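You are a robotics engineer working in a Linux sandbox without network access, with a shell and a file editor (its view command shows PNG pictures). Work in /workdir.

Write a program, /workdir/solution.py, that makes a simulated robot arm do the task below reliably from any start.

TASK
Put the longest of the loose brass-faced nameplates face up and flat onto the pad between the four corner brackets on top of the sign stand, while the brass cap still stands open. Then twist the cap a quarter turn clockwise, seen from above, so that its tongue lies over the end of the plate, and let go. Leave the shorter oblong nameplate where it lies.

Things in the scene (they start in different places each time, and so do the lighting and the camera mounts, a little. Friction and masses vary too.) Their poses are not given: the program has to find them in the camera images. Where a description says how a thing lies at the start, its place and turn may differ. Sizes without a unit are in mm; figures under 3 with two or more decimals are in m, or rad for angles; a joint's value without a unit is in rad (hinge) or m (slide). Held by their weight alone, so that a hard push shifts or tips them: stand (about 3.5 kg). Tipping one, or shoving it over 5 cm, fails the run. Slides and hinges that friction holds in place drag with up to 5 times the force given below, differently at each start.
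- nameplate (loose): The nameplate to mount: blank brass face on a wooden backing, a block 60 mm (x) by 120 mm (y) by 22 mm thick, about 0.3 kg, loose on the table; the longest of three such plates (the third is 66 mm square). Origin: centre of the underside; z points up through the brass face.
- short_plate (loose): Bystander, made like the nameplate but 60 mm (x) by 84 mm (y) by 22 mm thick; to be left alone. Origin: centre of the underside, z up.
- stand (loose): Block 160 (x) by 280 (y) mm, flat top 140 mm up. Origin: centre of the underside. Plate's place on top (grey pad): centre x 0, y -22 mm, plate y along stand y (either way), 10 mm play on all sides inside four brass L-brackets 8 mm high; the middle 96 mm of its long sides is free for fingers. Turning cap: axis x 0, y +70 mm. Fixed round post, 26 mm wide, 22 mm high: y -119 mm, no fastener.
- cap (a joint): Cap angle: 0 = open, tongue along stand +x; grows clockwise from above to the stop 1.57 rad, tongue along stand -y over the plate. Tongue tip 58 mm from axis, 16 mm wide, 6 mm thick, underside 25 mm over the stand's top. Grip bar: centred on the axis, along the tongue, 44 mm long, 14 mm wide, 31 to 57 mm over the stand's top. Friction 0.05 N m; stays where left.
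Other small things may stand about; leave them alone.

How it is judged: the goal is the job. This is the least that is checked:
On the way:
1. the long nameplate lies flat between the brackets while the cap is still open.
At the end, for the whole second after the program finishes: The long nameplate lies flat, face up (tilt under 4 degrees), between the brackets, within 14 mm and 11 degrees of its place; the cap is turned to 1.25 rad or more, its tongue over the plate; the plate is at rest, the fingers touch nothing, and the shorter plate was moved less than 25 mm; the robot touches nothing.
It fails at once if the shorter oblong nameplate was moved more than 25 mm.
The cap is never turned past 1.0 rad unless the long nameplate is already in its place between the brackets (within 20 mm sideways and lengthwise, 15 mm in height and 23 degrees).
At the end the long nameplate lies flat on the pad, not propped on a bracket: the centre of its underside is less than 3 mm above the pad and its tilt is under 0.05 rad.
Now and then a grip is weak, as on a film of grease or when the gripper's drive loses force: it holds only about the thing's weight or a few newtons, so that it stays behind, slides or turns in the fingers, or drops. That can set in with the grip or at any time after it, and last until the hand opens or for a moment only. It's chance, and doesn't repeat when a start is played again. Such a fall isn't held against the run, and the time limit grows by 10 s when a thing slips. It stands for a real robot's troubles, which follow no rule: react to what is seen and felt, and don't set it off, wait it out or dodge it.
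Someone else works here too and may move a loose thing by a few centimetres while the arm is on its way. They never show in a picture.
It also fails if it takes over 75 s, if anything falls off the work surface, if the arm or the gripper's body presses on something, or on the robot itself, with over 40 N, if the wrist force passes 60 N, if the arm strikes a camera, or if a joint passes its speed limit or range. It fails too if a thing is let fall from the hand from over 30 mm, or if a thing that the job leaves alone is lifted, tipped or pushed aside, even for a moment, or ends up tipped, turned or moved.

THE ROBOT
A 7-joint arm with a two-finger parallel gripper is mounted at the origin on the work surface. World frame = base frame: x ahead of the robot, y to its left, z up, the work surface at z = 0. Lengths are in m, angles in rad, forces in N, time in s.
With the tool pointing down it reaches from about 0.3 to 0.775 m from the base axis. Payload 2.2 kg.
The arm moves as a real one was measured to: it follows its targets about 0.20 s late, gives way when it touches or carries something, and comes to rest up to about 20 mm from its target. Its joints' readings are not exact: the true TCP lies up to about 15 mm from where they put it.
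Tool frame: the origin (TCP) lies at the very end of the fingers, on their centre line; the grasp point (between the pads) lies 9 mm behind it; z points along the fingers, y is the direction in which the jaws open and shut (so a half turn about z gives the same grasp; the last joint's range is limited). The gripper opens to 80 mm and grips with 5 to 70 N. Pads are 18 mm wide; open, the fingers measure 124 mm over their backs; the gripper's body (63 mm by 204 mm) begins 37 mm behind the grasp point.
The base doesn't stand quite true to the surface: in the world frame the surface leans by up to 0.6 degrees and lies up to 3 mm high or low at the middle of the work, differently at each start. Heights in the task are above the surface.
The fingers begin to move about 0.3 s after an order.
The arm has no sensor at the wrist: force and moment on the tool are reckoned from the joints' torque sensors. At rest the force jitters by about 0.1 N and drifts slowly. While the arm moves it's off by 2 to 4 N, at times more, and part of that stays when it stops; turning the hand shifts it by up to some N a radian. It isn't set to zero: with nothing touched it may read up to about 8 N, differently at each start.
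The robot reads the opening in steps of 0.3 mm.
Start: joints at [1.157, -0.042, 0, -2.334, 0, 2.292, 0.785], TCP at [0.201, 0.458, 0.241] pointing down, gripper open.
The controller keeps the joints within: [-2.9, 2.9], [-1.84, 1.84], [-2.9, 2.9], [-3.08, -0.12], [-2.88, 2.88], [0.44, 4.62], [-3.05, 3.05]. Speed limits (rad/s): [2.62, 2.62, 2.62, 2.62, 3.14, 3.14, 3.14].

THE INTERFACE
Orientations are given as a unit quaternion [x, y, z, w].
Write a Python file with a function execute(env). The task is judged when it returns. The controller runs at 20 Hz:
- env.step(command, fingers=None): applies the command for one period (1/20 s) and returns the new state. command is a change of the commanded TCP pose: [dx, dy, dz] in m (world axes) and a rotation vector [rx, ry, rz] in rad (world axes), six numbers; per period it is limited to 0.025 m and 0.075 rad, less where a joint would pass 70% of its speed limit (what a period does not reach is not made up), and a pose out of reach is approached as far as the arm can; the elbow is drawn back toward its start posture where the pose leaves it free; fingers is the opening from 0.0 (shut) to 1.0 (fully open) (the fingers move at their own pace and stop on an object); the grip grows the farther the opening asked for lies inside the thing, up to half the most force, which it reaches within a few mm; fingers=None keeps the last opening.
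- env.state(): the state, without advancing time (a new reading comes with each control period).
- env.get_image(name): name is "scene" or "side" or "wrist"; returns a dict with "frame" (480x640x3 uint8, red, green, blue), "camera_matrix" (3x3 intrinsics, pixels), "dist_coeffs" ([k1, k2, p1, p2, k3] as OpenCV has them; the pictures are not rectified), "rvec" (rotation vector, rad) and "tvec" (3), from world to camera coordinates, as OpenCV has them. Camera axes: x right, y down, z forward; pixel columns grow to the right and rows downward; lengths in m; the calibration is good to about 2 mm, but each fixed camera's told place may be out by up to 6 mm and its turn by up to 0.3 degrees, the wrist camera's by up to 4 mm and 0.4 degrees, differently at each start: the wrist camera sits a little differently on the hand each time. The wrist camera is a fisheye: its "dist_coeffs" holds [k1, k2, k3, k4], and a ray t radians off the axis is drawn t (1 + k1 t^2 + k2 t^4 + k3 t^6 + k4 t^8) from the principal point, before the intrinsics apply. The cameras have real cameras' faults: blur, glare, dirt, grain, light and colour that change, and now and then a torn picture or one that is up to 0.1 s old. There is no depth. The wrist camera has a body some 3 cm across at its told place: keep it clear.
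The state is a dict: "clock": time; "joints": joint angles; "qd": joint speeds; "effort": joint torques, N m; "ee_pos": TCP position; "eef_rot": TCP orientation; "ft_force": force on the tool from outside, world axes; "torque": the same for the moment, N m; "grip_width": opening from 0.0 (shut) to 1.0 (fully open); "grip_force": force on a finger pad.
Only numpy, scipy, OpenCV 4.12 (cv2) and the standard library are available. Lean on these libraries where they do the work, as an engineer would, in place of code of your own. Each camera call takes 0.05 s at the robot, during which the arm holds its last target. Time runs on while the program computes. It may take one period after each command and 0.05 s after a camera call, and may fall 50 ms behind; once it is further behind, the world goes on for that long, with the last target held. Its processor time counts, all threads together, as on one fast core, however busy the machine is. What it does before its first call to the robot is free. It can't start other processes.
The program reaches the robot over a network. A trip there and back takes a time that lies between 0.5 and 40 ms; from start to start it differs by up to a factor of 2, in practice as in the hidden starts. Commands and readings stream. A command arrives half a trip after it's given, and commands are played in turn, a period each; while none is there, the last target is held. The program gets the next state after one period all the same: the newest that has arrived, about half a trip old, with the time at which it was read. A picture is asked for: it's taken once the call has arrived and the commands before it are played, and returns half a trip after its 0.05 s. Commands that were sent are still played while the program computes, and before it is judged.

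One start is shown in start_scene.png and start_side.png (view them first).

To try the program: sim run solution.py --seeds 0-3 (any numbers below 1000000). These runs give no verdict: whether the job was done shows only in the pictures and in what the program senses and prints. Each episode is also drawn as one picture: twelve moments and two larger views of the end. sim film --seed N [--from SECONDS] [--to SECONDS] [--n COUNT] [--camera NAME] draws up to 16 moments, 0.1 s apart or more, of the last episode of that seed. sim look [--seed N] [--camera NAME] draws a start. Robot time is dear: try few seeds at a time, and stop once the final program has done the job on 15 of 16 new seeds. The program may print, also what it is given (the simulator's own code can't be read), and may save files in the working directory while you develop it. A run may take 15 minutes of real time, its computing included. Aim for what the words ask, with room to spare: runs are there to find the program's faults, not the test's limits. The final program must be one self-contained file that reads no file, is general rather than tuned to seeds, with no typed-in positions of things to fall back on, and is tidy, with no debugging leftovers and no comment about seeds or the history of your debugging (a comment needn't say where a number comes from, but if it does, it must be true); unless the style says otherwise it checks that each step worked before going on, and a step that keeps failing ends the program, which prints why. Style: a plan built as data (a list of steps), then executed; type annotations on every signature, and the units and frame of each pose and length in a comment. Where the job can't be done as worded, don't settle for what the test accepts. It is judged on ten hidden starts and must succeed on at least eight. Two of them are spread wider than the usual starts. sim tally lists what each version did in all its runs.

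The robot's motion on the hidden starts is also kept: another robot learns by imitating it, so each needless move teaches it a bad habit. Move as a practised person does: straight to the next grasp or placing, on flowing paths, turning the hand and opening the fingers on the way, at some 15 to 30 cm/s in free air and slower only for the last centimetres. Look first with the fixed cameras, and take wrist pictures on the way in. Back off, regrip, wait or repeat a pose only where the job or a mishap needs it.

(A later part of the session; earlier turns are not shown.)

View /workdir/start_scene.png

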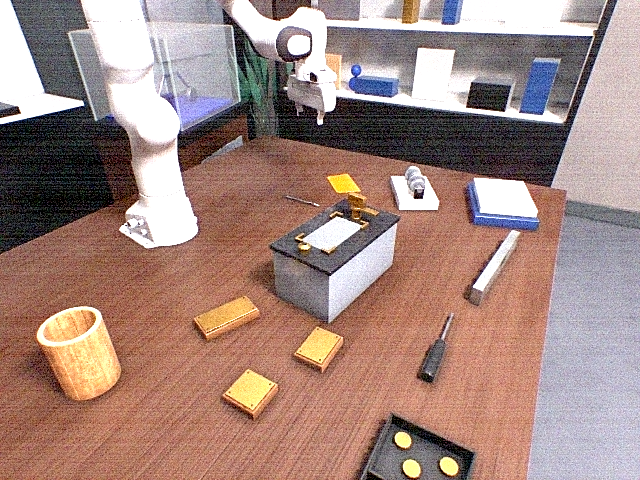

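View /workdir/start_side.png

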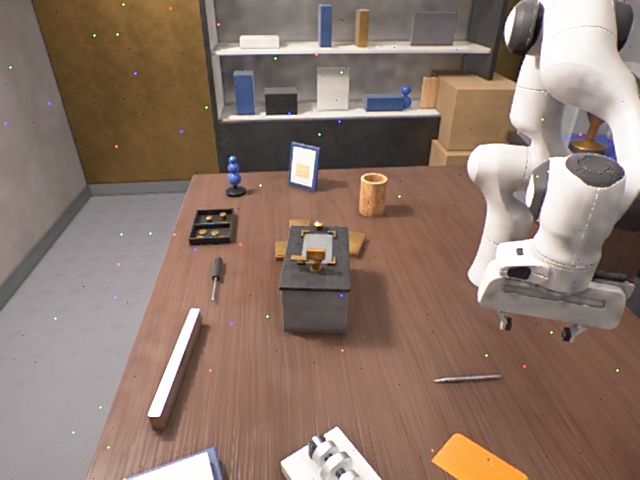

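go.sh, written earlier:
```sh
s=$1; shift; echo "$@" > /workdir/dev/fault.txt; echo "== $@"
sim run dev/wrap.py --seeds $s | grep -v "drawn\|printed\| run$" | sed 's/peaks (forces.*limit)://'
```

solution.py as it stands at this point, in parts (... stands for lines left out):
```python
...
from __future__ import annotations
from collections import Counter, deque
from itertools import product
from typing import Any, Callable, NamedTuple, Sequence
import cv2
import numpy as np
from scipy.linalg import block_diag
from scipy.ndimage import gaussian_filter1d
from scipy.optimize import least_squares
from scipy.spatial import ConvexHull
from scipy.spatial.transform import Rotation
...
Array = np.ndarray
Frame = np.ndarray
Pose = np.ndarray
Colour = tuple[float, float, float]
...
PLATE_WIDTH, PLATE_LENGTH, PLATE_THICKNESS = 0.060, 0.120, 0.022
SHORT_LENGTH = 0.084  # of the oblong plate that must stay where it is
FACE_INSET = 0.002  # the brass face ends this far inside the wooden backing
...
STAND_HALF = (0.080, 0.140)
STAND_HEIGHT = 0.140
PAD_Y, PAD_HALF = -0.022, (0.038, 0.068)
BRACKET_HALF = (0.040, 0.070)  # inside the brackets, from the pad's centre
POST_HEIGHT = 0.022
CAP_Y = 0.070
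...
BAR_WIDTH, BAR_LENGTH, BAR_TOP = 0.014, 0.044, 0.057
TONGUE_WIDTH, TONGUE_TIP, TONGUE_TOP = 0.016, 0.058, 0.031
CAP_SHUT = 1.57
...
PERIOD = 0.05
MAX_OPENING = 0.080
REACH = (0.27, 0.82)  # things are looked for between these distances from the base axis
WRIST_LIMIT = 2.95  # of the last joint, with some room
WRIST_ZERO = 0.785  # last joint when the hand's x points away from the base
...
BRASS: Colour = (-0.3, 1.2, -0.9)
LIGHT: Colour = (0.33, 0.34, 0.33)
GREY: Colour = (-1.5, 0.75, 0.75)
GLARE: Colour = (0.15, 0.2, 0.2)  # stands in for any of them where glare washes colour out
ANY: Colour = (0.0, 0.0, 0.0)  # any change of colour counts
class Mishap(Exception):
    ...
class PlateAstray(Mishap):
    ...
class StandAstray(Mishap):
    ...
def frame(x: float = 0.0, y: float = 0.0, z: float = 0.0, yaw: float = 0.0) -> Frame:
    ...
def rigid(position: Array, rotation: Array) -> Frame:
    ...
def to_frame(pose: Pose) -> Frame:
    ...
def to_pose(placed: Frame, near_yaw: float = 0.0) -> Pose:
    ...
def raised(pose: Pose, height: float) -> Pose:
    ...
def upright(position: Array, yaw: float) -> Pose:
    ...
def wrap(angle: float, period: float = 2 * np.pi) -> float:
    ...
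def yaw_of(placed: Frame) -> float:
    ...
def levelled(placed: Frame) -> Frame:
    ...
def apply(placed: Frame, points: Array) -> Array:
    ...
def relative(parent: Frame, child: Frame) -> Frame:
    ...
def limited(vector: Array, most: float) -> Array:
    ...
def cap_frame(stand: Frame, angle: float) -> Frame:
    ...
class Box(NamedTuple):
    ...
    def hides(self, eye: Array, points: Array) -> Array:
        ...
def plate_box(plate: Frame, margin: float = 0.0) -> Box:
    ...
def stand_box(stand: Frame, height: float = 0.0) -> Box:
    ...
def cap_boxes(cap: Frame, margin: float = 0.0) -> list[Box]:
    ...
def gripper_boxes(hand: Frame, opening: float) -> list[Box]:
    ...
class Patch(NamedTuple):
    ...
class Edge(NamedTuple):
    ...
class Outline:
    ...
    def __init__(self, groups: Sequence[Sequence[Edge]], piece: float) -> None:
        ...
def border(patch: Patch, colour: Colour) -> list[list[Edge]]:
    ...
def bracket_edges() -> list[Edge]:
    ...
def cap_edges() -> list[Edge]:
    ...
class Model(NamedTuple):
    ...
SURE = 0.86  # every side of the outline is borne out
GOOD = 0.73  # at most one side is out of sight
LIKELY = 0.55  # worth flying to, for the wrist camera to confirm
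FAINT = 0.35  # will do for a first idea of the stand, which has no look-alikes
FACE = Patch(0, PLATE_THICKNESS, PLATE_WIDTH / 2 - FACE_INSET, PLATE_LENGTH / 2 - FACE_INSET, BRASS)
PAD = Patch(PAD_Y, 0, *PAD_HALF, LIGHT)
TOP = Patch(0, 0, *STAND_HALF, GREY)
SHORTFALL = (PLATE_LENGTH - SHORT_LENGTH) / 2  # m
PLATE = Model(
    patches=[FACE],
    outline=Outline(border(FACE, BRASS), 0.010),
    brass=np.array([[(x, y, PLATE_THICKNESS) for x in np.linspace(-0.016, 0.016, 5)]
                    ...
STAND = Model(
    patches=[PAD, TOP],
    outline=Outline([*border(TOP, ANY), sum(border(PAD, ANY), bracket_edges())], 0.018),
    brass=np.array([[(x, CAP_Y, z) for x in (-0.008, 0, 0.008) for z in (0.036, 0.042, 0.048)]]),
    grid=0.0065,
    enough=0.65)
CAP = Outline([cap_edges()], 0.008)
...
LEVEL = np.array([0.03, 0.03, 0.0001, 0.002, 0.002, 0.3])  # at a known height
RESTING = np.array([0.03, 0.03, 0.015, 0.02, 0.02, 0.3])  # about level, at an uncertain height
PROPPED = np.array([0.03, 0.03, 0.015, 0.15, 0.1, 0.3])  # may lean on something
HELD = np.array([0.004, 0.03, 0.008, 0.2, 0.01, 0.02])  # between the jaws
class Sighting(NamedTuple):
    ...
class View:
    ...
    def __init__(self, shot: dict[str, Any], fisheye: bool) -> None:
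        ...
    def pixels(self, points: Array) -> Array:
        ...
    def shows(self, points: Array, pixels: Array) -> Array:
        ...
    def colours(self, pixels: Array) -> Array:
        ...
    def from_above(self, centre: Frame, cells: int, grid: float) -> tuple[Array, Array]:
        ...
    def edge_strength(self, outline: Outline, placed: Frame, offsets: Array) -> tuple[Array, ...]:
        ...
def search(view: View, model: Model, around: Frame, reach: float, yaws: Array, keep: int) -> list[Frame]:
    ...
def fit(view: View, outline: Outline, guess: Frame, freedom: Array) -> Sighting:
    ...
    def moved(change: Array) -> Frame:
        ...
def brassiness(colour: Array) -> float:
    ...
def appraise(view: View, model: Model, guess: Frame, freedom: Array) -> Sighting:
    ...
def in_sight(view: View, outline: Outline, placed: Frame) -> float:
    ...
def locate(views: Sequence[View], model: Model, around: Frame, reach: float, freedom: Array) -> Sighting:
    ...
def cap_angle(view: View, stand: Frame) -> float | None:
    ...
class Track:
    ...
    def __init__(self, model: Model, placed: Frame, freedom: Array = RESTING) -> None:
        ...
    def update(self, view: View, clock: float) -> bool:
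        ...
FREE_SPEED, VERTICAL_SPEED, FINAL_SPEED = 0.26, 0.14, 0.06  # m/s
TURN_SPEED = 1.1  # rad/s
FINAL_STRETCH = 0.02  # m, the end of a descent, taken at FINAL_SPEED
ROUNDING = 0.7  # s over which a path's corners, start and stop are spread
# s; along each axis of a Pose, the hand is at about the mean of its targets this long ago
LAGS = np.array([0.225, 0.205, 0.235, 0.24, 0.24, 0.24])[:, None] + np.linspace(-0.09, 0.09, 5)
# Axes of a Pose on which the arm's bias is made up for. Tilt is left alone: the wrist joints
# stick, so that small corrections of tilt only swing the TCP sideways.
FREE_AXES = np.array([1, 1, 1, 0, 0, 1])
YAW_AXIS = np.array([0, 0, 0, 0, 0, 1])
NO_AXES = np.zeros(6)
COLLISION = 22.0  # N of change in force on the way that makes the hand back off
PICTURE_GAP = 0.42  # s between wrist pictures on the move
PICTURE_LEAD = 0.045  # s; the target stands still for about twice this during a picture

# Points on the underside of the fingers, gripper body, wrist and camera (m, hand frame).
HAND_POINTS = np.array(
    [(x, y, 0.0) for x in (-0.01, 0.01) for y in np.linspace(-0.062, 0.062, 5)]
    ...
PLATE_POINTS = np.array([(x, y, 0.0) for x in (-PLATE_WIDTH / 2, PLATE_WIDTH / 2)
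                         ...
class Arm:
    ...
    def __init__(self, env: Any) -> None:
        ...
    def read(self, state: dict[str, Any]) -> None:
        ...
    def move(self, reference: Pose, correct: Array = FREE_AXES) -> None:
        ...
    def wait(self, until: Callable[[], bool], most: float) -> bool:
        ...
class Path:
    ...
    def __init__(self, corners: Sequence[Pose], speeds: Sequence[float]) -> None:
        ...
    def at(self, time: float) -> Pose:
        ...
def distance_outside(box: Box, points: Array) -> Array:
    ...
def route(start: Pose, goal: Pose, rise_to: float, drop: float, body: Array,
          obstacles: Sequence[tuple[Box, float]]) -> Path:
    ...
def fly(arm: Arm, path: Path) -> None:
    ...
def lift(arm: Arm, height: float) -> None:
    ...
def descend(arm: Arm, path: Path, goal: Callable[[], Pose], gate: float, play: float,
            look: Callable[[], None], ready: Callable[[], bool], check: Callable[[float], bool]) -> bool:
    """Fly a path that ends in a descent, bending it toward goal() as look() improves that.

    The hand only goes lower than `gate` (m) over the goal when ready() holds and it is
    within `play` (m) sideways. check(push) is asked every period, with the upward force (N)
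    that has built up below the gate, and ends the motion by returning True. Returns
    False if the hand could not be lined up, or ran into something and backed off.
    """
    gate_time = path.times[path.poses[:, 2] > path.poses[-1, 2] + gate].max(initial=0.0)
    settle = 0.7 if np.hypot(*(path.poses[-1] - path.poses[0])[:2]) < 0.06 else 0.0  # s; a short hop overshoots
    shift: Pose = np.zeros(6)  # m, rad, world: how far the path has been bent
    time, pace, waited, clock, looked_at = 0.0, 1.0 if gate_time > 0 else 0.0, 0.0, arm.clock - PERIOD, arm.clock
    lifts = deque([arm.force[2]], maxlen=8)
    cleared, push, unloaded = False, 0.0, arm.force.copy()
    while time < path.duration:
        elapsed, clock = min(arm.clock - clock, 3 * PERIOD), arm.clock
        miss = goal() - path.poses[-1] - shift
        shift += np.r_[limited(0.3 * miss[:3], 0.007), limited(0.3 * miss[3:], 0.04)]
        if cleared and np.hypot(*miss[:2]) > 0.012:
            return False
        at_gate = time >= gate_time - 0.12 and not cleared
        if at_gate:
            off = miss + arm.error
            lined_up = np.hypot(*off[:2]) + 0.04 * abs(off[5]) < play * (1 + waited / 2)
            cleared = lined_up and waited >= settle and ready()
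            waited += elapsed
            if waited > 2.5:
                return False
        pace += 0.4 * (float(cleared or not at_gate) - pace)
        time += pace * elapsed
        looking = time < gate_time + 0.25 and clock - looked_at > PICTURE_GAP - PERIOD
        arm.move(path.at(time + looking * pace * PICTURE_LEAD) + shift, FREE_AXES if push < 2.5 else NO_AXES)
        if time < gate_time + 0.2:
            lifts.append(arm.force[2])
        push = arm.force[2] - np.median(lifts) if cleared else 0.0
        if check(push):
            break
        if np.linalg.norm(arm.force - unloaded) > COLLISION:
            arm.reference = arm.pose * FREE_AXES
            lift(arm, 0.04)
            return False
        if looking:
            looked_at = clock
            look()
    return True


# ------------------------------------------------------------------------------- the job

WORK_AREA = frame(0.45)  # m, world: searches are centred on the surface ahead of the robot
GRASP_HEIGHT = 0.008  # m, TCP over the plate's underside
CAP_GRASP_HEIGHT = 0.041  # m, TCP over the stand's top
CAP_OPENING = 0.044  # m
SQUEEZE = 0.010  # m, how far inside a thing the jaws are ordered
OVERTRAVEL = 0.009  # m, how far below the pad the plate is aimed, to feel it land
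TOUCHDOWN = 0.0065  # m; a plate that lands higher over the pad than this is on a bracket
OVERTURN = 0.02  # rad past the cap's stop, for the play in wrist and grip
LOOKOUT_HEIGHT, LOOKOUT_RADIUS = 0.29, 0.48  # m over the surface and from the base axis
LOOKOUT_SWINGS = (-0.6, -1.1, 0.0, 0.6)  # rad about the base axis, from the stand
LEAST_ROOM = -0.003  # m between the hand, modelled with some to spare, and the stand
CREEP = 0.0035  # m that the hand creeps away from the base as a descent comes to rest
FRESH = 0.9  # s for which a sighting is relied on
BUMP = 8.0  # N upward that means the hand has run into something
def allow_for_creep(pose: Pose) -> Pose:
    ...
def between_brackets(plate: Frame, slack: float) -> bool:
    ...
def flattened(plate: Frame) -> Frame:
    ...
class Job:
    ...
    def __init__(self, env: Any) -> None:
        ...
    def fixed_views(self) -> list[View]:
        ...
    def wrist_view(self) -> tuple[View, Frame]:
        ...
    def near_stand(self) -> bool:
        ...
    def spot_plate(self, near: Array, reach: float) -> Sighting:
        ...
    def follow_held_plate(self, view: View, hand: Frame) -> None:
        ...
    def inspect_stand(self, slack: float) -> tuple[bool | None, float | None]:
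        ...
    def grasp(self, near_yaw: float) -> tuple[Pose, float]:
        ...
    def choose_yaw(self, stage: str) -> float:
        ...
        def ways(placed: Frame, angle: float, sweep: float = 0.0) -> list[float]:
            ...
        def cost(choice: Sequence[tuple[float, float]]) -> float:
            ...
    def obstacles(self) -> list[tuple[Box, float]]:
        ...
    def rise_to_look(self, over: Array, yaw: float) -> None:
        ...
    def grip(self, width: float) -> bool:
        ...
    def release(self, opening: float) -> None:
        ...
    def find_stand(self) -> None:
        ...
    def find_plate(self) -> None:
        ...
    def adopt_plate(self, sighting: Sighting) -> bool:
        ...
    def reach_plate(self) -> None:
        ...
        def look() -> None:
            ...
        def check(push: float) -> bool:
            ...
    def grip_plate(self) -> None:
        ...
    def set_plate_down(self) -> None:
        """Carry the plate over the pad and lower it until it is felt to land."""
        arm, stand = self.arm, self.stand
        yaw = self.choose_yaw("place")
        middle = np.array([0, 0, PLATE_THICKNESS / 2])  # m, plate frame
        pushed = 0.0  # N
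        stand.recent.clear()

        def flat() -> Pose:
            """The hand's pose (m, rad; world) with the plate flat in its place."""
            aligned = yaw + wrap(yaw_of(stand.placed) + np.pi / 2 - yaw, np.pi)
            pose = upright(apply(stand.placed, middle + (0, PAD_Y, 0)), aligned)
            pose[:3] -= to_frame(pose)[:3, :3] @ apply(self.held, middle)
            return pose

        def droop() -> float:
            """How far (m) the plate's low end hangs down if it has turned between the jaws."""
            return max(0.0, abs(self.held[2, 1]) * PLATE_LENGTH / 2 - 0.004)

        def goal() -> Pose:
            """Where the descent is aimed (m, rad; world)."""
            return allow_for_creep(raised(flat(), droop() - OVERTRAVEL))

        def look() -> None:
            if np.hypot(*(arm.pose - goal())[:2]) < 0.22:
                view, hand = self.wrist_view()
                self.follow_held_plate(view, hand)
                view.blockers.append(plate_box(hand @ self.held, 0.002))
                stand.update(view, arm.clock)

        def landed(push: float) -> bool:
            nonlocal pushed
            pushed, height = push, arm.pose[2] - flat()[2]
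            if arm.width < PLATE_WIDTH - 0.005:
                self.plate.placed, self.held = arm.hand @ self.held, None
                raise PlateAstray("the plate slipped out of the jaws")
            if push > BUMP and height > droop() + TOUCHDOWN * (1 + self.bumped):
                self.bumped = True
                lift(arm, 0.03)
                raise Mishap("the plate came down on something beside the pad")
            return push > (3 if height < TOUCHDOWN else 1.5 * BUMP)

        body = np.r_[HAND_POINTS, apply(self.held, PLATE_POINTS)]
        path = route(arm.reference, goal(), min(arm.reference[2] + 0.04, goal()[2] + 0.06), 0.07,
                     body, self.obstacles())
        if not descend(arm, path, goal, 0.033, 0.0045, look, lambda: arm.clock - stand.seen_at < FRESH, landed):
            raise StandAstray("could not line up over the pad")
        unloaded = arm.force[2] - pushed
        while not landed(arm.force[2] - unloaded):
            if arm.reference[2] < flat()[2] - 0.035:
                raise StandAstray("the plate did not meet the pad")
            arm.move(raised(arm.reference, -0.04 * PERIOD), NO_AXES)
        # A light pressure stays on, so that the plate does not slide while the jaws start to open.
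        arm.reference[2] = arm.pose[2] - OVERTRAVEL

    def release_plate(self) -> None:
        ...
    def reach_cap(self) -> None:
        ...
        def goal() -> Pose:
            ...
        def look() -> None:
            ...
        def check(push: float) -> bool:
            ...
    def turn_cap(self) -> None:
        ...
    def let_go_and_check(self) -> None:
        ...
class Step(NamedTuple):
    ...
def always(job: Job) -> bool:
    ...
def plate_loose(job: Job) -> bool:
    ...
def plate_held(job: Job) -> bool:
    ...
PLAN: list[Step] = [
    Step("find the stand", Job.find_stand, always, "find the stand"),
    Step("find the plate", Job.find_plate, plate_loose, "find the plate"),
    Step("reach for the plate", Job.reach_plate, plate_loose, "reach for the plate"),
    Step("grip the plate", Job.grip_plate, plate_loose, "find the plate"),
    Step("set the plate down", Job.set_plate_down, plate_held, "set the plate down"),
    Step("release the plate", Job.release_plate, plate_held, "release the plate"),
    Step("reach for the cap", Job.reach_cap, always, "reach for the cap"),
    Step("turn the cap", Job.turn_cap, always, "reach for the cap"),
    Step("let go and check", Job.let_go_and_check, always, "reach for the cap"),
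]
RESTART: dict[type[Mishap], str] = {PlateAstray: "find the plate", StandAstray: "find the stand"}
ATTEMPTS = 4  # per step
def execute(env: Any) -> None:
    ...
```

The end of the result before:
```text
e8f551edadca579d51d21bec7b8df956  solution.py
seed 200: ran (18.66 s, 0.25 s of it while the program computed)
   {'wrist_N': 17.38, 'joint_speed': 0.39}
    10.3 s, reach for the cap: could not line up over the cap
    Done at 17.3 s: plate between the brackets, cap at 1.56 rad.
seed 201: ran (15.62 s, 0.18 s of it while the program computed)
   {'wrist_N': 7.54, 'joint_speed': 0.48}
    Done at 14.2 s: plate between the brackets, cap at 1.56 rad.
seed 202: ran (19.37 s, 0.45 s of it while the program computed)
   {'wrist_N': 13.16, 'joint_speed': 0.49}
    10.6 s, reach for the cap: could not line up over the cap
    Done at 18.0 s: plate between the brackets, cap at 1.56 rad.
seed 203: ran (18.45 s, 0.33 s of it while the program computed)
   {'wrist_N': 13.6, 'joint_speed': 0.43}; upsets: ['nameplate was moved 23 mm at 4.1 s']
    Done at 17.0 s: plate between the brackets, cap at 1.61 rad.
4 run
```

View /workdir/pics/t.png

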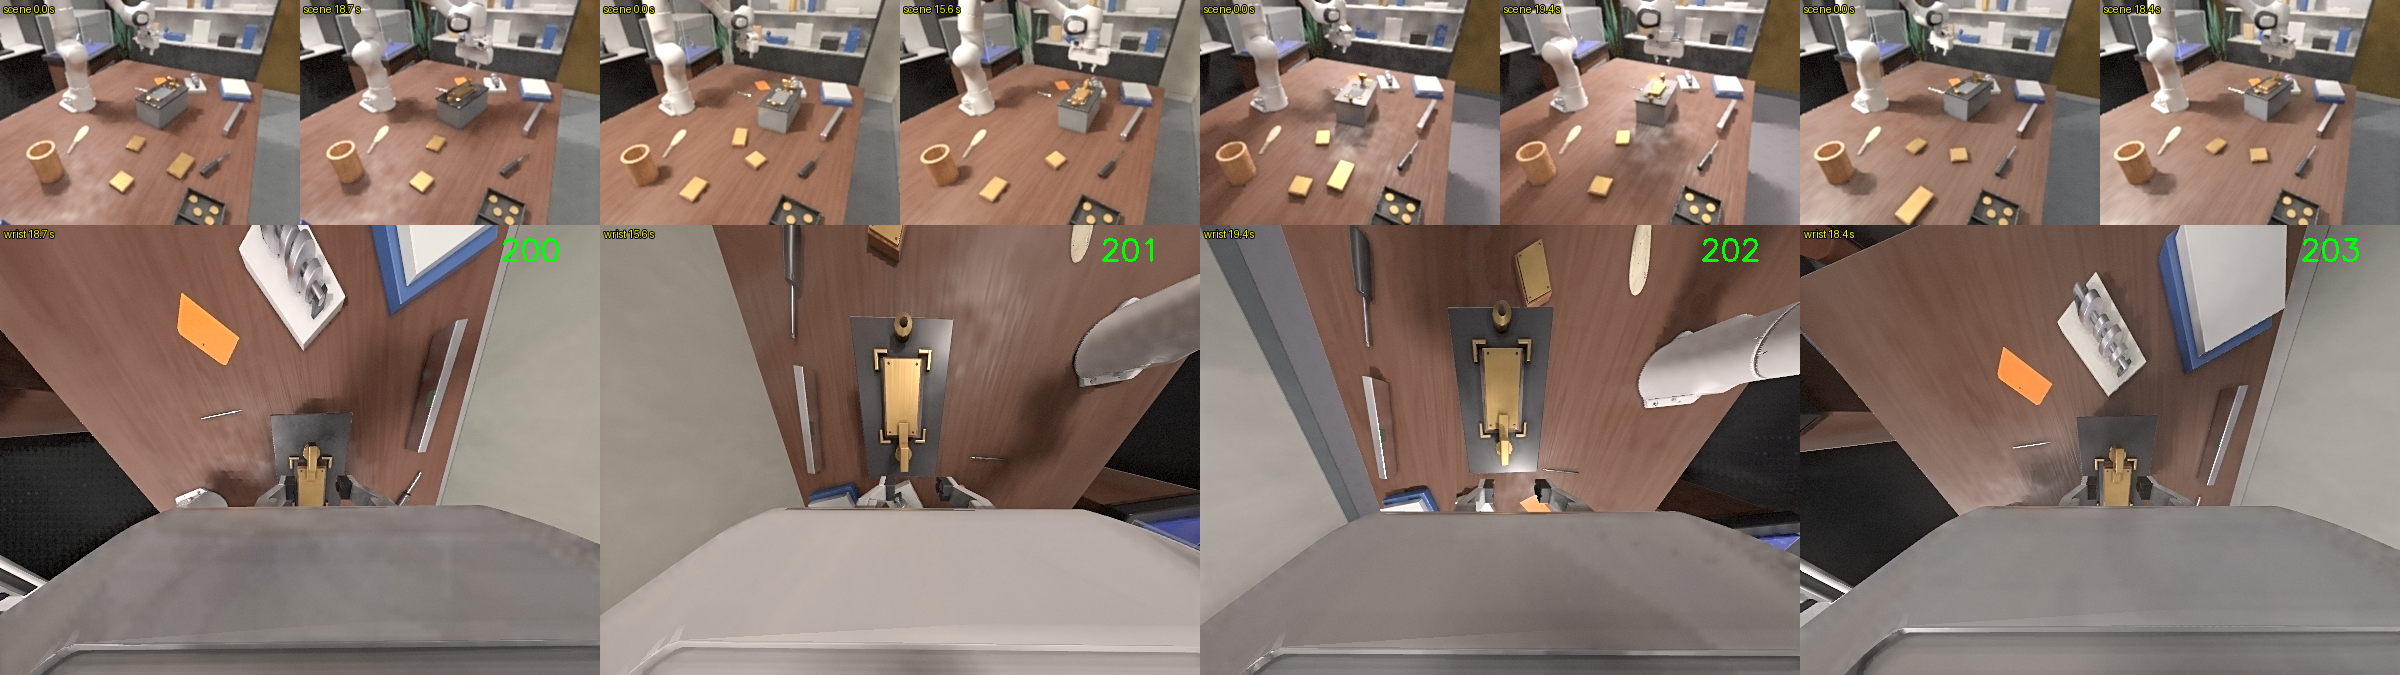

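```bash
cd /workdir && sh dev/go.sh 200 | tee /tmp/o; k=$(grep -o "log [0-9]*" /tmp/o | cut -d' ' -f2); python3 dev/show.py $k 8 11 1 | cut -c1-170
```

```text
== 
seed 200: ran (17.17 s, 0.24 s of it while the program computed)
   {'wrist_N': 13.59, 'joint_speed': 0.39}
    Done at 15.8 s: plate between the brackets, cap at 1.56 rad.
    rel [ 0.8 -1.5 -1.2] last [ 1.2 -1.6 -1.4]
    err [3.3 1.7 1.2] worst5.9 slow0 [ 1.8 -0.6  1.7] worst4.8 slow9 [ 0.9  2.  -0.5] worst3.1 slow3
    log 4074564 0.0 0.0 0.0 5.0 5.3 9.1 9.5 12.2 14.5
8.02 set the plat [454.8 116.8 182.2   0.3   2.0  78.4] v=0.03 e[-10.1  -2.8   4.6  -0.2] b[-2.3  4.0 -6.2] F[2.5 8.7 4.3] Mz=1.40 w=59.6 g=35
8.07 set the plat [455.4 116.8 181.1   0.3   1.9  78.4] v=0.02 e[-10.0  -2.8   4.0  -0.2] b[-3.6  3.7 -5.9] F[3.0 8.6 5.0] Mz=1.42 w=59.6 g=35
8.12 set the plat [456.0 116.8 180.1   0.3   1.9  78.5] v=0.02 e[-9.7 -2.7  3.6 -0.2] b[-4.6  3.5 -5.7] F[2.1 8.4 5.9] Mz=1.34 w=59.6 g=35
8.12    plate q=0.81[456.8 118.8 170.9   0.2   1.7 168.0]
8.12    stand q=0.85[476.1 144.0 142.4   0.2  -1.8 -11.3]
8.25 set the plat [457.8 116.8 178.1   0.3   1.8  78.5] v=0.02 e[-9.4 -2.5  2.8 -0.2] b[-5.6  3.2 -5.6] F[1.7 8.2 4.8] Mz=1.30 w=59.6 g=35
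8.30 set the plat [458.6 116.8 177.6   0.3   1.7  78.5] v=0.02 e[-8.4 -2.3  1.4 -0.2] b[-7.1  2.8 -5.4] F[1.3 8.1 5.6] Mz=1.25 w=59.6 g=35
8.35 set the plat [459.3 116.9 177.3   0.3   1.7  78.5] v=0.02 e[-7.7 -2.2  1.0 -0.2] b[-8.3  2.4 -5.3] F[1.7 8.6 4.5] Mz=1.33 w=59.6 g=35
8.40 set the plat [460.1 117.0 177.1   0.3   1.7  78.5] v=0.02 e[-7.1 -2.1  0.8 -0.3] b[-9.2  2.1 -5.2] F[2.3 8.4 4.1] Mz=1.38 w=59.6 g=35
8.45 set the plat [461.0 117.1 177.0   0.3   1.7  78.5] v=0.02 e[-6.4 -2.1  0.7 -0.3] b[-9.8  1.8 -5.1] F[3.1 8.5 4.3] Mz=1.47 w=59.6 g=35
8.50 set the plat [462.2 117.4 177.0   0.3   1.7  78.5] v=0.02 e[-5.5 -2.0  0.7 -0.2] b[-10.2   1.6  -5.1] F[3.1 9.1 4.3] Mz=1.52 w=59.6 g=35
8.50    plate q=0.81[463.3 119.6 168.5   0.1   1.6 167.8]
8.50    stand q=0.85[476.0 143.9 142.6   0.1  -1.9 -11.4]
8.63 set the plat [465.0 118.0 176.4   0.3   1.6  78.5] v=0.02 e[-4.4 -1.8  0.7 -0.2] b[-10.4   1.4  -5.0] F[2.7 8.3 4.7] Mz=1.34 w=59.6 g=35
8.68 set the plat [465.6 118.1 175.4   0.3   1.6  78.5] v=0.02 e[-1.8 -1.4  0.9 -0.2] b[-10.5   1.2  -4.8] F[2.6 7.7 4.0] Mz=1.28 w=59.6 g=35
8.73 set the plat [466.0 118.2 174.2   0.3   1.6  78.5] v=0.03 e[-1.2 -1.3  0.9 -0.2] b[-10.6   1.0  -4.6] F[2.6 7.6 4.7] Mz=1.25 w=59.6 g=35
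8.78 set the plat [466.4 118.3 172.6   0.3   1.6  78.5] v=0.03 e[-0.8 -1.3  0.7 -0.2] b[-10.6   0.8  -4.5] F[1.8 9.0 5.7] Mz=1.45 w=59.6 g=35
8.83 set the plat [467.1 118.4 170.1   0.3   1.5  78.5] v=0.05 e[-0.4 -1.2  0.7 -0.2] b[-10.6   0.6  -4.5] F[3.8 8.5 7.2] Mz=1.48 w=59.6 g=35
8.88 set the plat [467.7 118.5 166.7   0.3   1.5  78.6] v=0.07 e[ 0.3 -1.1  1.6 -0.1] b[-10.4   0.5  -4.1] F[1.4 8.8 5.7] Mz=1.32 w=59.6 g=35
8.93 set the plat [468.1 118.6 162.7   0.3   1.5  78.6] v=0.08 e[ 0.9 -1.0  1.6 -0.1] b[-10.4   0.5  -4.1] F[2.4 8.2 5.4] Mz=1.33 w=59.6 g=35
8.98 set the plat [468.4 118.7 158.4   0.3   1.6  78.6] v=0.08 e[ 1.3 -0.8  1.7 -0.1] b[-10.1   0.4  -3.8] F[2.6 7.5 3.4] Mz=1.28 w=59.6 g=35
9.03 set the plat [468.5 118.8 154.3   0.3   1.7  78.6] v=0.08 e[ 1.6 -0.7  2.1 -0.0] b[-9.7  0.3 -3.4] F[3.1 7.6 4.3] Mz=1.32 w=59.6 g=35
9.08 set the plat [468.7 118.9 150.6   0.3   1.7  78.6] v=0.07 e[ 1.8 -0.6  1.7 -0.0] b[-9.5  0.2 -3.2] F[0.7 7.7 7.7] Mz=1.35 w=59.6 g=35
9.08 release the plate
9.13 release the  [469.7 119.1 149.8   0.4   1.5  78.6] v=0.03 e[ 1.9 -0.5  0.7  0.0] b[-9.2  0.2 -3.3] F[2.1 7.3 8.8] Mz=1.26 w=59.6 g=35
9.18 release the  [470.2 119.3 149.8   0.4   1.4  78.6] v=0.01 e[ 2.9 -0.3  2.2  0.0] b[-9.2  0.2 -3.3] F[1.7 6.2 9.6] Mz=1.19 w=59.6 g=35
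9.23 release the  [470.4 119.4 149.8   0.4   1.3  78.6] v=0.00 e[ 3.5 -0.1  4.1  0.0] b[-9.2  0.2 -3.3] F[ 2.1  6.3 10.4] Mz=1.24 w=59.6 g=35
9.28 release the  [470.4 119.4 149.8   0.4   1.3  78.7] v=0.00 e[ 3.6 -0.0  5.6  0.0] b[-9.2  0.2 -3.3] F[ 2.0  6.5 10.6] Mz=1.24 w=59.6 g=35
9.33 release the  [470.4 119.4 149.8   0.4   1.3  78.7] v=0.00 e[3.7 0.0 6.7 0.0] b[-9.2  0.2 -3.3] F[ 1.7  6.4 10.7] Mz=1.23 w=59.6 g=35
9.38 release the  [470.4 119.4 149.8   0.4   1.3  78.7] v=0.00 e[3.7 0.0 7.4 0.0] b[-9.2  0.2 -3.3] F[ 1.9  6.3 10.7] Mz=1.24 w=59.6 g=35
9.43 release the  [470.5 119.4 149.7   0.4   1.3  78.7] v=0.00 e[3.7 0.0 7.9 0.0] b[-9.2  0.2 -3.3] F[2.2 6.5 9.8] Mz=1.12 w=60.1 g=4
9.48 release the  [470.5 119.5 149.4   0.4   1.3  78.7] v=0.01 e[3.7 0.0 8.1 0.0] b[-9.2  0.2 -3.3] F[2.8 7.0 8.2] Mz=1.23 w=63.1 g=0
9.48 reach for the cap
9.53 reach for th [470.5 119.7 148.8   0.4   1.3  78.7] v=0.01 e[3.7 0.2 7.8 0.1] b[-9.2  0.2 -3.3] F[2.5 6.9 7.8] Mz=1.16 w=67.3 g=0
9.58 reach for th [469.9 120.0 148.4   0.4   1.4  78.7] v=0.02 e[3.7 0.3 7.2 0.1] b[-8.1  0.3 -1.2] F[-12.1   5.5  23.4] Mz=1.06 w=71.8 g=8
9.63 reach for th [469.4 120.8 149.1   0.4   1.3  78.7] v=0.02 e[3.1 0.6 6.8 0.1] b[-7.5  0.4  0.2] F[1.6 7.7 7.8] Mz=1.09 w=76.6 g=0
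9.68 reach for th [469.6 121.3 149.4   0.4   1.3  78.8] v=0.01 e[2.6 1.5 7.3 0.1] b[-7.2  0.8  1.3] F[1.4 7.8 7.6] Mz=1.12 w=78.8 g=0
9.73 reach for th [469.7 121.3 149.5   0.4   1.3  78.8] v=0.00 e[2.9 2.0 5.8 0.2] b[-7.0  1.2  1.7] F[0.6 7.5 7.6] Mz=1.10 w=79.6 g=0
9.78 reach for th [469.8 121.1 149.5   0.4   1.3  78.7] v=0.01 e[2.9 1.9 3.8 0.2] b[-6.6  1.5  1.5] F[1.4 7.1 7.9] Mz=1.09 w=79.8 g=0
9.83 reach for th [469.9 120.7 149.5   0.4   1.3  78.7] v=0.01 e[3.0 1.7 1.3 0.1] b[-6.3  1.7  0.8] F[1.4 7.5 7.5] Mz=1.15 w=80.1 g=0
9.88 reach for th [470.3 120.4 149.9   0.4   1.2  78.7] v=0.01 e[ 3.2  1.3 -1.8  0.1] b[-5.9  1.7 -0.2] F[2.4 7.8 7.5] Mz=1.31 w=80.1 g=0
9.93 reach for th [471.1 120.4 151.2   0.4   1.1  78.6] v=0.03 e[ 3.5  0.9 -4.4 -0.0] b[-5.3  1.7 -1.4] F[2.3 8.4 6.6] Mz=1.40 w=80.1 g=0
9.98 reach for th [471.9 120.6 153.7   0.4   0.9  78.7] v=0.05 e[ 4.3  0.7 -6.3 -0.1] b[-4.6  1.7 -2.6] F[1.9 8.7 5.5] Mz=1.39 w=80.1 g=0
10.03 reach for th [472.5 121.3 157.7   0.4   0.8  79.2] v=0.08 e[ 5.0  0.6 -8.0 -0.3] b[-3.7  1.8 -3.9] F[1.5 7.1 6.5] Mz=1.16 w=80.1 g=0
10.08 reach for th [473.1 122.5 163.4   0.3   0.8  80.2] v=0.12 e[ 5.5  0.4 -9.0 -0.2] b[-2.9  1.8 -5.1] F[1.7 7.4 7.1] Mz=1.18 w=80.1 g=0
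10.13 reach for th [473.7 124.0 169.9   0.3   0.7  81.2] v=0.14 e[ 5.8  0.5 -9.7 -0.3] b[-2.1  1.9 -6.4] F[2.1 7.3 5.9] Mz=1.19 w=80.1 g=0
10.18 reach for th [473.9 125.7 176.7   0.3   0.6  82.7] v=0.14 e[ 6.2  0.6 -8.7 -0.3] b[-1.2  2.0 -7.3] F[3.2 6.9 5.6] Mz=1.23 w=80.1 g=0
10.23 reach for th [473.9 127.7 183.4   0.3   0.5  84.6] v=0.14 e[ 6.1  0.5 -7.3 -0.3] b[-0.5  2.1 -7.9] F[2.1 7.8 7.1] Mz=1.32 w=80.1 g=0
10.28 reach for th [473.6 129.9 189.7   0.3   0.4  86.9] v=0.13 e[ 5.6  0.3 -5.5 -0.3] b[ 0.1  2.1 -8.1] F[2.9 7.3 7.4] Mz=1.28 w=80.1 g=0
10.33 reach for th [473.3 132.3 195.4   0.3   0.3  89.5] v=0.12 e[ 4.9  0.3 -2.9 -0.1] b[ 0.6  2.1 -7.8] F[2.9 6.8 7.0] Mz=1.18 w=80.1 g=0
10.33    stand q=0.82[477.0 143.9 142.4   0.7  -1.5 -10.9]
10.33    cap 0.07307088195466951
10.33    plate q=0.94[472.9 120.9 141.9   0.7  -1.5 168.1]
10.47 reach for th [472.0 140.5 207.4   0.3   0.2  97.8] v=0.10 e[ 4.0 -0.1 -0.5  0.1] b[ 0.9  2.0 -7.2] F[2.1 8.2 9.0] Mz=1.38 w=80.1 g=0
10.53 reach for th [471.8 143.5 210.3   0.3   0.1 100.0] v=0.08 e[ 0.8 -1.3  3.0 -0.5] b[ 0.7  1.6 -6.4] F[1.6 8.2 6.9] Mz=1.35 w=80.1 g=0
10.57 reach for th [471.7 145.9 212.2   0.3   0.1 101.5] v=0.06 e[ 0.1 -1.1  3.3 -1.6] b[ 0.5  1.5 -5.9] F[2.1 8.8 7.7] Mz=1.35 w=80.1 g=0
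10.62 reach for th [471.6 147.8 213.3   0.3   0.1 103.2] v=0.05 e[-0.6 -0.9  3.3 -2.6] b[ 0.3  1.4 -5.5] F[1.4 7.5 6.9] Mz=1.30 w=80.1 g=0
10.68 reach for th [471.6 150.4 214.7   0.3   0.1 105.6] v=0.06 e[-1.2 -1.6  2.9 -2.6] b[ 0.1  1.1 -5.2] F[2.3 7.2 6.2] Mz=1.24 w=80.1 g=0
10.72 reach for th [471.9 153.7 216.7   0.3   0.1 108.7] v=0.08 e[-1.8 -1.5  2.2 -2.7] b[-0.3  0.9 -5.2] F[2.8 8.0 6.4] Mz=1.33 w=80.1 g=0
10.72    stand q=0.85[477.2 143.8 142.4   1.0  -1.4 -11.0]
10.72    cap 0.1124483727453011
10.72    plate q=0.93[473.3 121.0 141.9   1.0  -1.4 167.6]
10.86 reach for th [473.0 163.7 222.8   0.3   0.0 118.2] v=0.09 e[-2.1 -1.4  2.1 -1.8] b[-0.6  0.7 -5.1] F[1.8 7.6 6.9] Mz=1.18 w=77.8 g=0
10.91 reach for th [473.5 167.3 225.1   0.4  -0.1 120.9] v=0.09 e[-3.3 -2.4  1.5 -1.5] b[-1.4  0.2 -4.8] F[2.7 8.5 6.2] Mz=1.23 w=73.8 g=0
10.96 reach for th [473.8 170.1 226.8   0.4  -0.1 122.9] v=0.07 e[-3.5 -1.6  2.3 -1.9] b[-2.0 -0.0 -4.3] F[2.3 7.6 6.8] Mz=1.04 w=69.3 g=0
```

```bash
cd /workdir && python3 - <<'E'
s=open('solution.py').read()
def rep(a,b,n=1):
    global s
    assert s.count(a)==n,(a,s.count(a))
    s=s.replace(a,b)
rep('GRASP_HEIGHT = 0.008  #','GRASP_HEIGHT = 0.010  #')
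rep('arm.reference[2] = arm.pose[2] - OVERTRAVEL','arm.reference[2] = arm.pose[2] - OVERTRAVEL / 2')
rep('''    cleared, push, unloaded = False, 0.0, arm.force.copy()
''','''    unloaded, strains = arm.force.copy(), deque([0.0], maxlen=2)  # N
    cleared, push = False, 0.0
''')
rep('''        if np.linalg.norm(arm.force - unloaded) > COLLISION:
''','''        strains.append(np.linalg.norm(arm.force - unloaded))
        if min(strains) > COLLISION:
''')
rep('COLLISION = 22.0  # N of change in force on the way that makes the hand back off','COLLISION = 20.0  # N of change in force, in two readings running, that makes the hand back off')
open('solution.py','w').write(s)
E
sh dev/go.sh 200; sh dev/go.sh 202;  python3 dev/show.py 4074564 8.9 10 1 | cut -c1-170
```

```text
== 
seed 200: ran (17.11 s, 0.17 s of it while the program computed)
   {'wrist_N': 9.5, 'joint_speed': 0.39}
    Done at 15.7 s: plate between the brackets, cap at 1.56 rad.
    rel [ 0.8 -1.5 -1.2] last [ 1.2 -1.7 -1.4]
    err [3.6 2.6 1.2] worst6.0 slow0 [ 2.3 -0.5  0.8] worst2.3 slow9 [ 1.4  1.7 -0.3] worst3.0 slow4
    log 4074564 0.0 0.0 0.0 4.8 5.2 9.1 9.5 12.2 14.5
== 
seed 202: ran (17.36 s, 0.43 s of it while the program computed)
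   {'wrist_N': 17.69, 'joint_speed': 0.49}
    Done at 15.9 s: plate between the brackets, cap at 1.56 rad.
    rel [-4.  -2.2 -1.1] last [-4.  -1.8 -1.3]
    err [ 4.6  1.8 -1. ] worst5.6 slow0 [-7.1 -1.1  5.3] worst9.8 slow0 [3.1 2.  0.8] worst3.7 slow10
    log 4441070 0.0 0.0 0.0 5.2 5.6 8.6 9.0 12.4 14.7
8.92 set the plat [468.6 118.3 160.9   0.3   1.6  78.6] v=0.08 e[ 1.6 -0.8  1.9 -0.1] b[-9.7  0.5 -3.6] F[1.9 8.0 5.5] Mz=1.27 w=59.6 g=35
8.97 set the plat [468.8 118.4 156.8   0.3   1.7  78.6] v=0.08 e[ 1.9 -0.7  2.3 -0.0] b[-9.4  0.4 -3.3] F[3.0 8.1 4.5] Mz=1.38 w=59.6 g=35
9.02 set the plat [468.9 118.5 153.0   0.3   1.7  78.6] v=0.08 e[ 2.1 -0.6  1.9  0.0] b[-9.1  0.3 -3.1] F[2.0 8.5 6.4] Mz=1.47 w=59.6 g=35
9.07 set the plat [469.8 118.7 151.7   0.4   1.5  78.6] v=0.03 e[ 2.3 -0.5  0.8  0.0] b[-8.8  0.3 -3.2] F[2.6 7.5 7.9] Mz=1.30 w=59.6 g=35
9.07 release the plate
9.12 release the  [470.4 118.9 151.7   0.4   1.4  78.6] v=0.01 e[ 3.2 -0.3  1.9  0.0] b[-8.2  0.3 -2.9] F[1.6 7.0 9.7] Mz=1.29 w=59.6 g=35
9.17 release the  [470.5 119.0 151.7   0.4   1.4  78.6] v=0.00 e[ 3.8 -0.1  3.8  0.1] b[-8.2  0.3 -2.9] F[2.0 6.5 9.6] Mz=1.26 w=59.6 g=35
9.22 release the  [470.5 119.0 151.7   0.4   1.4  78.6] v=0.00 e[3.9 0.0 5.2 0.1] b[-8.2  0.3 -2.9] F[1.9 6.7 9.7] Mz=1.25 w=59.6 g=35
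9.27 release the  [470.5 119.0 151.7   0.4   1.4  78.7] v=0.00 e[3.9 0.0 6.3 0.1] b[-8.2  0.3 -2.9] F[ 1.9  6.6 10.0] Mz=1.25 w=59.6 g=35
9.32 release the  [470.5 119.0 151.7   0.4   1.4  78.7] v=0.00 e[3.9 0.1 6.3 0.1] b[-8.2  0.3 -2.9] F[ 2.0  6.4 10.0] Mz=1.24 w=59.6 g=35
9.37 release the  [470.5 119.0 151.7   0.4   1.4  78.7] v=0.00 e[3.9 0.1 6.0 0.1] b[-8.2  0.3 -2.9] F[2.0 6.6 9.9] Mz=1.24 w=59.6 g=35
9.42 release the  [470.5 119.0 151.7   0.4   1.4  78.7] v=0.00 e[3.9 0.1 5.4 0.1] b[-8.2  0.3 -2.9] F[2.2 6.7 9.5] Mz=1.20 w=59.9 g=4
9.47 release the  [470.5 119.1 151.6   0.4   1.4  78.7] v=0.00 e[3.9 0.1 4.8 0.1] b[-8.2  0.3 -2.9] F[2.8 7.0 7.6] Mz=1.20 w=62.9 g=0
9.47 reach for the cap
9.52 reach for th [470.4 119.3 151.6   0.4   1.4  78.7] v=0.00 e[3.9 0.2 4.4 0.1] b[-8.2  0.3 -2.9] F[2.6 6.8 7.4] Mz=1.16 w=67.1 g=0
9.57 reach for th [470.4 119.4 151.6   0.4   1.4  78.7] v=0.00 e[3.8 0.3 4.4 0.1] b[-7.1  0.4 -1.6] F[2.7 6.8 7.5] Mz=1.18 w=71.8 g=0
9.62 reach for th [470.3 119.6 151.6   0.4   1.4  78.7] v=0.00 e[3.8 0.5 4.4 0.1] b[-6.3  0.5 -0.7] F[2.5 6.8 7.7] Mz=1.12 w=76.6 g=0
9.67 reach for th [470.3 119.7 151.6   0.4   1.4  78.7] v=0.00 e[3.7 0.7 4.3 0.1] b[-5.7  0.6 -0.1] F[1.9 7.0 7.2] Mz=1.12 w=78.8 g=0
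9.72 reach for th [470.3 119.8 151.6   0.4   1.4  78.7] v=0.00 e[3.7 0.8 3.2 0.2] b[-5.4  0.8  0.0] F[2.0 7.0 7.9] Mz=1.13 w=79.6 g=0
9.77 reach for th [470.3 119.8 151.6   0.4   1.4  78.7] v=0.00 e[3.7 0.8 1.9 0.2] b[-5.0  0.9 -0.2] F[2.0 6.7 7.6] Mz=1.09 w=79.8 g=0
9.82 reach for th [470.3 119.9 151.8   0.4   1.3  78.7] v=0.00 e[3.7 0.9 0.2 0.2] b[-4.6  1.0 -0.7] F[1.8 6.8 7.5] Mz=1.11 w=80.1 g=0
9.87 reach for th [470.5 120.1 152.4   0.4   1.3  78.7] v=0.01 e[ 3.7  1.0 -2.1  0.1] b[-4.2  1.2 -1.6] F[2.6 7.8 7.1] Mz=1.31 w=80.1 g=0
9.92 reach for th [471.0 120.4 154.0   0.4   1.1  78.8] v=0.03 e[ 3.9  1.0 -4.1  0.1] b[-3.6  1.3 -2.6] F[3.6 7.3 6.2] Mz=1.35 w=80.1 g=0
9.97 reach for th [471.4 121.0 156.7   0.4   0.9  78.9] v=0.06 e[ 4.4  1.2 -5.6  0.0] b[-2.9  1.5 -3.6] F[2.4 8.0 6.3] Mz=1.30 w=80.1 g=0
```

```bash
cd /workdir && python3 dev/show.py 4441070 7.3 9.3 1 | cut -c1-170; python3 - <<'E'
import sys,pickle,glob,os,numpy as np
np.set_printoptions(precision=0,suppress=True,linewidth=200)
for k in sorted(glob.glob('/workdir/data/run*'),key=os.path.getmtime):
    log,ims,ev=pickle.load(open(k,'rb'));L=[]
    for l in log:
        if l[0]=='set the plate down': L.append(l)
        elif L: break
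    if len(L)<40: continue
    z=np.array([l[1]['ee_pos'][2] for l in L]);top=z.argmax();z=z-z[-1]
    e=[ (L[top+np.argmax(z[top:]<h)][5][0]*1e3) for h in (.06,.05,.04,.03,.02,.01,.001)]
    print(k[-11:-4],np.array(e),'dx',round((L[-1][1]['ee_pos'][0]-L[0][1]['ee_pos'][0])*1e3),'t40',round(L[-1][1]['clock']-L[top+np.argmax(z[top:]<.04)][1]['clock'],2))
E
```

```text
7.39 set the plat [524.6 -50.2 201.9   0.8   0.8  94.8] v=0.25 e[-7.1  2.0  1.2 -0.0] b[ 13.1  -1.2 -12.7] F[-3.2 -4.0 -1.2] Mz=-0.04 w=59.4 g=35
7.44 set the plat [521.4 -37.7 204.8   0.8   0.8  94.9] v=0.26 e[-5.4 -1.1  1.5 -0.1] b[ 12.2  -1.7 -12.4] F[-2.0 -1.1  1.7] Mz=-0.05 w=59.4 g=35
7.49 set the plat [518.6 -27.5 206.9   0.8   0.8  95.1] v=0.22 e[-5.3  1.5  1.8 -0.0] b[ 11.4  -1.2 -12.0] F[-3.2 -0.1 -0.6] Mz=0.03 w=59.4 g=35
7.54 set the plat [516.0 -19.9 207.8   0.8   0.8  95.2] v=0.16 e[-5.6  3.9  2.1  0.1] b[ 10.6  -0.1 -11.7] F[-3.3 -3.3  0.9] Mz=0.04 w=59.4 g=35
7.59 set the plat [513.0 -12.0 207.7   0.8   0.9  95.2] v=0.17 e[-5.7  2.0  2.5  0.2] b[  9.8   0.7 -11.3] F[-2.9 -7.0 -0.6] Mz=-0.02 w=59.4 g=35
7.64 set the plat [509.3  -1.3 206.9   0.9   1.2  95.2] v=0.23 e[-5.6 -0.2  2.2  0.1] b[  8.9   1.1 -11.1] F[-1.8 -5.9 -0.1] Mz=-0.06 w=59.4 g=35
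7.64    plate q=0.81[ 504.7   10.7  197.9   -2.1    1.1 -175.6]
7.64    stand q=0.82[479.2 149.0 136.6  -0.3  -2.3   5.0]
7.79 set the plat [496.6  43.7 204.4   0.8   1.8  95.6] v=0.31 e[-5.8 -2.3  1.7 -0.1] b[  8.0   0.7 -11.0] F[-3.9 -3.5 -0.4] Mz=0.00 w=59.4 g=35
7.84 set the plat [492.4  59.0 204.2   0.7   2.0  95.9] v=0.32 e[-4.2 -4.7 -1.1 -0.1] b[  7.3  -0.7 -11.5] F[-3.7 -0.1 -0.7] Mz=0.05 w=59.4 g=35
7.89 set the plat [488.8  70.9 204.4   0.7   2.0  96.0] v=0.25 e[-5.1  0.4 -1.6  0.0] b[  6.4  -0.1 -11.9] F[-3.8 -1.7 -1.3] Mz=-0.05 w=59.4 g=35
7.94 set the plat [485.9  79.4 204.6   0.6   2.1  96.0] v=0.18 e[-6.0  4.2 -1.7  0.2] b[  5.4   1.4 -12.2] F[-3.4 -3.0  0.3] Mz=0.03 w=59.4 g=35
7.99 set the plat [483.2  87.1 204.6   0.6   2.1  95.8] v=0.16 e[-6.4  3.6 -1.4  0.2] b[  4.4   2.7 -12.3] F[-2.5 -4.3  1.0] Mz=0.01 w=59.4 g=35
8.04 set the plat [480.2  95.9 203.9   0.5   2.2  95.6] v=0.19 e[-6.5  2.9 -0.7  0.1] b[  3.5   3.4 -12.2] F[-3.5 -4.0  0.1] Mz=0.02 w=59.4 g=35
8.04    plate q=0.81[ 476.5  104.7  194.3   -1.8    2.0 -175.4]
8.04    stand q=0.86[481.2 145.2 139.6  -0.1  -1.5   5.8]
8.18 set the plat [472.3 118.2 198.1   0.4   2.0  95.3] v=0.17 e[-6.6  1.9  0.2 -0.0] b[  2.6   3.6 -11.9] F[-4.3 -1.8  0.0] Mz=0.06 w=59.4 g=35
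8.23 set the plat [469.9 122.4 194.5   0.4   1.9  95.2] v=0.12 e[-6.5 -0.4  5.1  0.0] b[  1.3   3.0 -10.5] F[-3.5 -2.4 -0.4] Mz=-0.03 w=59.4 g=35
8.28 set the plat [468.1 124.4 191.1   0.3   2.0  95.2] v=0.09 e[-7.9  0.9  6.6  0.0] b[-0.1  3.2 -9.0] F[-4.4 -1.8 -1.3] Mz=0.03 w=59.4 g=35
8.33 set the plat [467.4 124.7 187.9   0.3   2.0  95.2] v=0.06 e[-9.2  1.4  7.2  0.0] b[-1.7  3.7 -7.8] F[-4.3 -3.1  0.8] Mz=0.02 w=59.4 g=35
8.38 set the plat [468.1 124.3 183.9   0.3   1.8  95.3] v=0.08 e[-9.8  1.2  7.5  0.0] b[-3.2  4.0 -6.9] F[-4.0 -3.0  0.5] Mz=0.07 w=59.4 g=35
8.43 set the plat [468.9 123.6 178.5   0.3   1.6  95.3] v=0.11 e[-9.4  1.1  8.6  0.0] b[-4.3  4.1 -5.7] F[-3.2 -3.0  1.0] Mz=0.03 w=59.4 g=35
8.48 set the plat [470.0 122.7 172.3   0.3   1.6  95.3] v=0.13 e[-8.9  0.9  7.8 -0.1] b[-5.2  4.2 -5.0] F[-4.2 -3.2  0.8] Mz=0.07 w=59.4 g=35
8.53 set the plat [471.0 121.7 165.8   0.2   1.6  95.2] v=0.13 e[-8.4  0.5  7.1 -0.2] b[-6.0  4.1 -4.3] F[-2.5 -3.9  0.1] Mz=-0.05 w=59.4 g=35
8.58 set the plat [471.9 120.6 159.3   0.2   1.7  95.2] v=0.13 e[-7.7 -0.2  6.8 -0.3] b[-6.8  3.9 -3.6] F[-2.8 -3.5 -0.4] Mz=0.00 w=59.4 g=35
8.63 set the plat [472.6 119.6 153.2   0.2   1.8  95.1] v=0.12 e[-7.1 -1.1  5.3 -0.5] b[-7.6  3.5 -3.2] F[-4.8 -2.8  7.2] Mz=-0.06 w=59.4 g=35
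8.63 release the plate
8.68 release the  [474.2 119.3 151.3   0.2   1.6  95.1] v=0.05 e[-6.7 -1.9  2.6 -0.6] b[-8.4  3.1 -3.5] F[-1.9 -3.0  2.3] Mz=-0.03 w=59.4 g=35
8.73 release the  [475.6 119.2 150.3   0.3   1.5  95.1] v=0.04 e[-5.2 -2.0  3.6 -0.6] b[-8.4  3.1 -3.5] F[-4.3 -3.6  4.6] Mz=0.09 w=59.4 g=35
8.78 release the  [476.5 119.1 149.0   0.3   1.4  95.1] v=0.03 e[-3.9 -2.0  5.0 -0.7] b[-8.4  3.1 -3.5] F[-5.0 -4.3  5.0] Mz=0.13 w=59.4 g=35
8.83 release the  [477.4 119.2 149.1   0.3   1.3  95.1] v=0.02 e[-3.1 -2.0  5.4 -0.7] b[-8.4  3.1 -3.5] F[-5.1 -3.2  3.9] Mz=0.17 w=59.4 g=35
8.88 release the  [478.4 119.4 149.8   0.3   1.2  95.1] v=0.03 e[-2.2 -1.9  5.1 -0.7] b[-8.4  3.1 -3.5] F[-3.6 -3.3  1.6] Mz=0.08 w=59.4 g=35
8.93 release the  [478.9 119.4 150.1   0.4   1.2  95.0] v=0.01 e[-1.3 -1.7  4.9 -0.8] b[-8.4  3.1 -3.5] F[-3.7 -2.7  1.2] Mz=0.11 w=59.4 g=35
8.98 release the  [479.0 119.3 149.8   0.3   1.2  95.0] v=0.01 e[-0.8 -1.7  3.8 -0.8] b[-8.4  3.1 -3.5] F[-4.2 -2.8  1.6] Mz=0.12 w=59.6 g=13
9.03 release the  [479.1 119.2 149.8   0.3   1.2  95.0] v=0.00 e[-0.7 -1.8  2.0 -0.8] b[-8.4  3.1 -3.5] F[-4.3 -2.5  3.5] Mz=0.13 w=62.1 g=0
9.03 reach for the cap
9.08 reach for th [479.7 119.2 150.2   0.4   1.1  95.0] v=0.01 e[-0.6 -1.9  1.1 -0.8] b[-8.4  3.1 -3.5] F[-4.0 -2.7  3.9] Mz=0.11 w=66.4 g=0
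9.13 reach for th [480.3 119.1 150.6   0.4   1.1  95.0] v=0.02 e[-0.0 -1.9  1.5 -0.8] b[-8.4  2.5 -3.0] F[-2.8 -3.0  3.9] Mz=0.03 w=71.1 g=0
9.18 reach for th [480.9 119.2 151.0   0.4   1.0  95.0] v=0.01 e[ 0.6 -1.9  1.9 -0.8] b[-8.2  2.1 -2.6] F[-3.2 -2.6  3.9] Mz=0.07 w=75.8 g=0
9.23 reach for th [481.4 119.2 151.4   0.4   0.9  95.0] v=0.01 e[ 1.2 -1.9  2.3 -0.8] b[-7.9  1.9 -2.1] F[-2.9 -1.9  3.0] Mz=0.09 w=78.6 g=0
9.28 reach for th [481.8 119.5 151.8   0.4   0.9  95.0] v=0.01 e[ 1.7 -1.8  2.4 -0.8] b[-7.5  1.7 -1.8] F[-2.8 -2.0  2.8] Mz=0.09 w=79.6 g=0
4355651 [-1. -1. -1. -1. -1. -0.  1.] dx 220 t40 0.3
4175252 [ 0.  0. -1.  0.  1.  1.  2.] dx 220 t40 0.45
4386653 [-8. -2. -2. -2. -2. -1.  1.] dx 138 t40 0.35
4292612 [-6. -6. -7. -6. -5. -3. -2.] dx -155 t40 0.84
4320617 [-8. -5. -5. -2. -0.  3.  4.] dx 62 t40 0.75
4098006 [ -3. -10. -10. -10.  -9.  -0.  -0.] dx 43 t40 0.95
4527038 [-7. -3. -1.  0.  0. -0.  1.] dx 134 t40 0.73
4110465 [-12.  -7.  -5.  -4.  -2.   2.   3.] dx 25 t40 0.73
4504857 [-12. -11. -10.  -9.  -9.   1.   0.] dx 35 t40 0.79
4509396 [-4. -6. -7. -7. -1. -0.  0.] dx -112 t40 1.22
4506104 [-12.  -8.  -6.  -5.  -5.   1.   3.] dx -3 t40 0.69
4179175 [-6. -5. -5. -5. -3.  4.  4.] dx 116 t40 0.73
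4255075 [-11.  -3.  -1.  -1.  -1.   3.   4.] dx 135 t40 0.73
4218511 [-11. -11. -11.  -8.  -1.   2.   4.] dx -79 t40 0.83
4611507 [-5. -5. -8. -9. -5. -2. -1.] dx -63 t40 1.08
4425222 [-8. -2. -2. -1.  0.  1.  2.] dx 119 t40 1.05
3969443 [ -4.  -9. -11.  -4.   1.   2.   3.] dx -109 t40 1.01
4499408 [-11.  -7.  -7.  -6.  -5.  -1.   4.] dx 16 t40 2.6
4063891 [-1. -1. -7. -8. -1.  1.  2.] dx -107 t40 1.81
4236645 [-7. -7. -7. -3.  3.  4.  5.] dx 65 t40 0.78
4091289 [-11. -11. -11.   1.   1.   1.   0.] dx 206 t40 0.8
4270999 [ -6. -10. -11. -10.  -7.   1.   0.] dx -72 t40 3.77
4318689 [-5. -3. -3. -3. -3. -2. -2.] dx 107 t40 0.3
4332001 [ -6. -10. -14. -15. -10.   0.   1.] dx -185 t40 1.04
4429034 [-4. -8. -9. -9. -8. -1. -0.] dx -21 t40 0.94
4055997 [ -3.  -8. -10. -10.  -9.  -8.  -1.] dx 26 t40 1.03
4473265 [-0.  1.  2.  3.  4.  5.  6.] dx 173 t40 0.4
4240364 [-8. -7. -7. -4.  3.  4.  4.] dx 29 t40 0.8
4074564 [ -3.  -7.  -7. -10.   0.   2.   2.] dx -233 t40 1.27
4441070 [-6. -7. -8. -9. -9. -8. -7.] dx -132 t40 0.35
```

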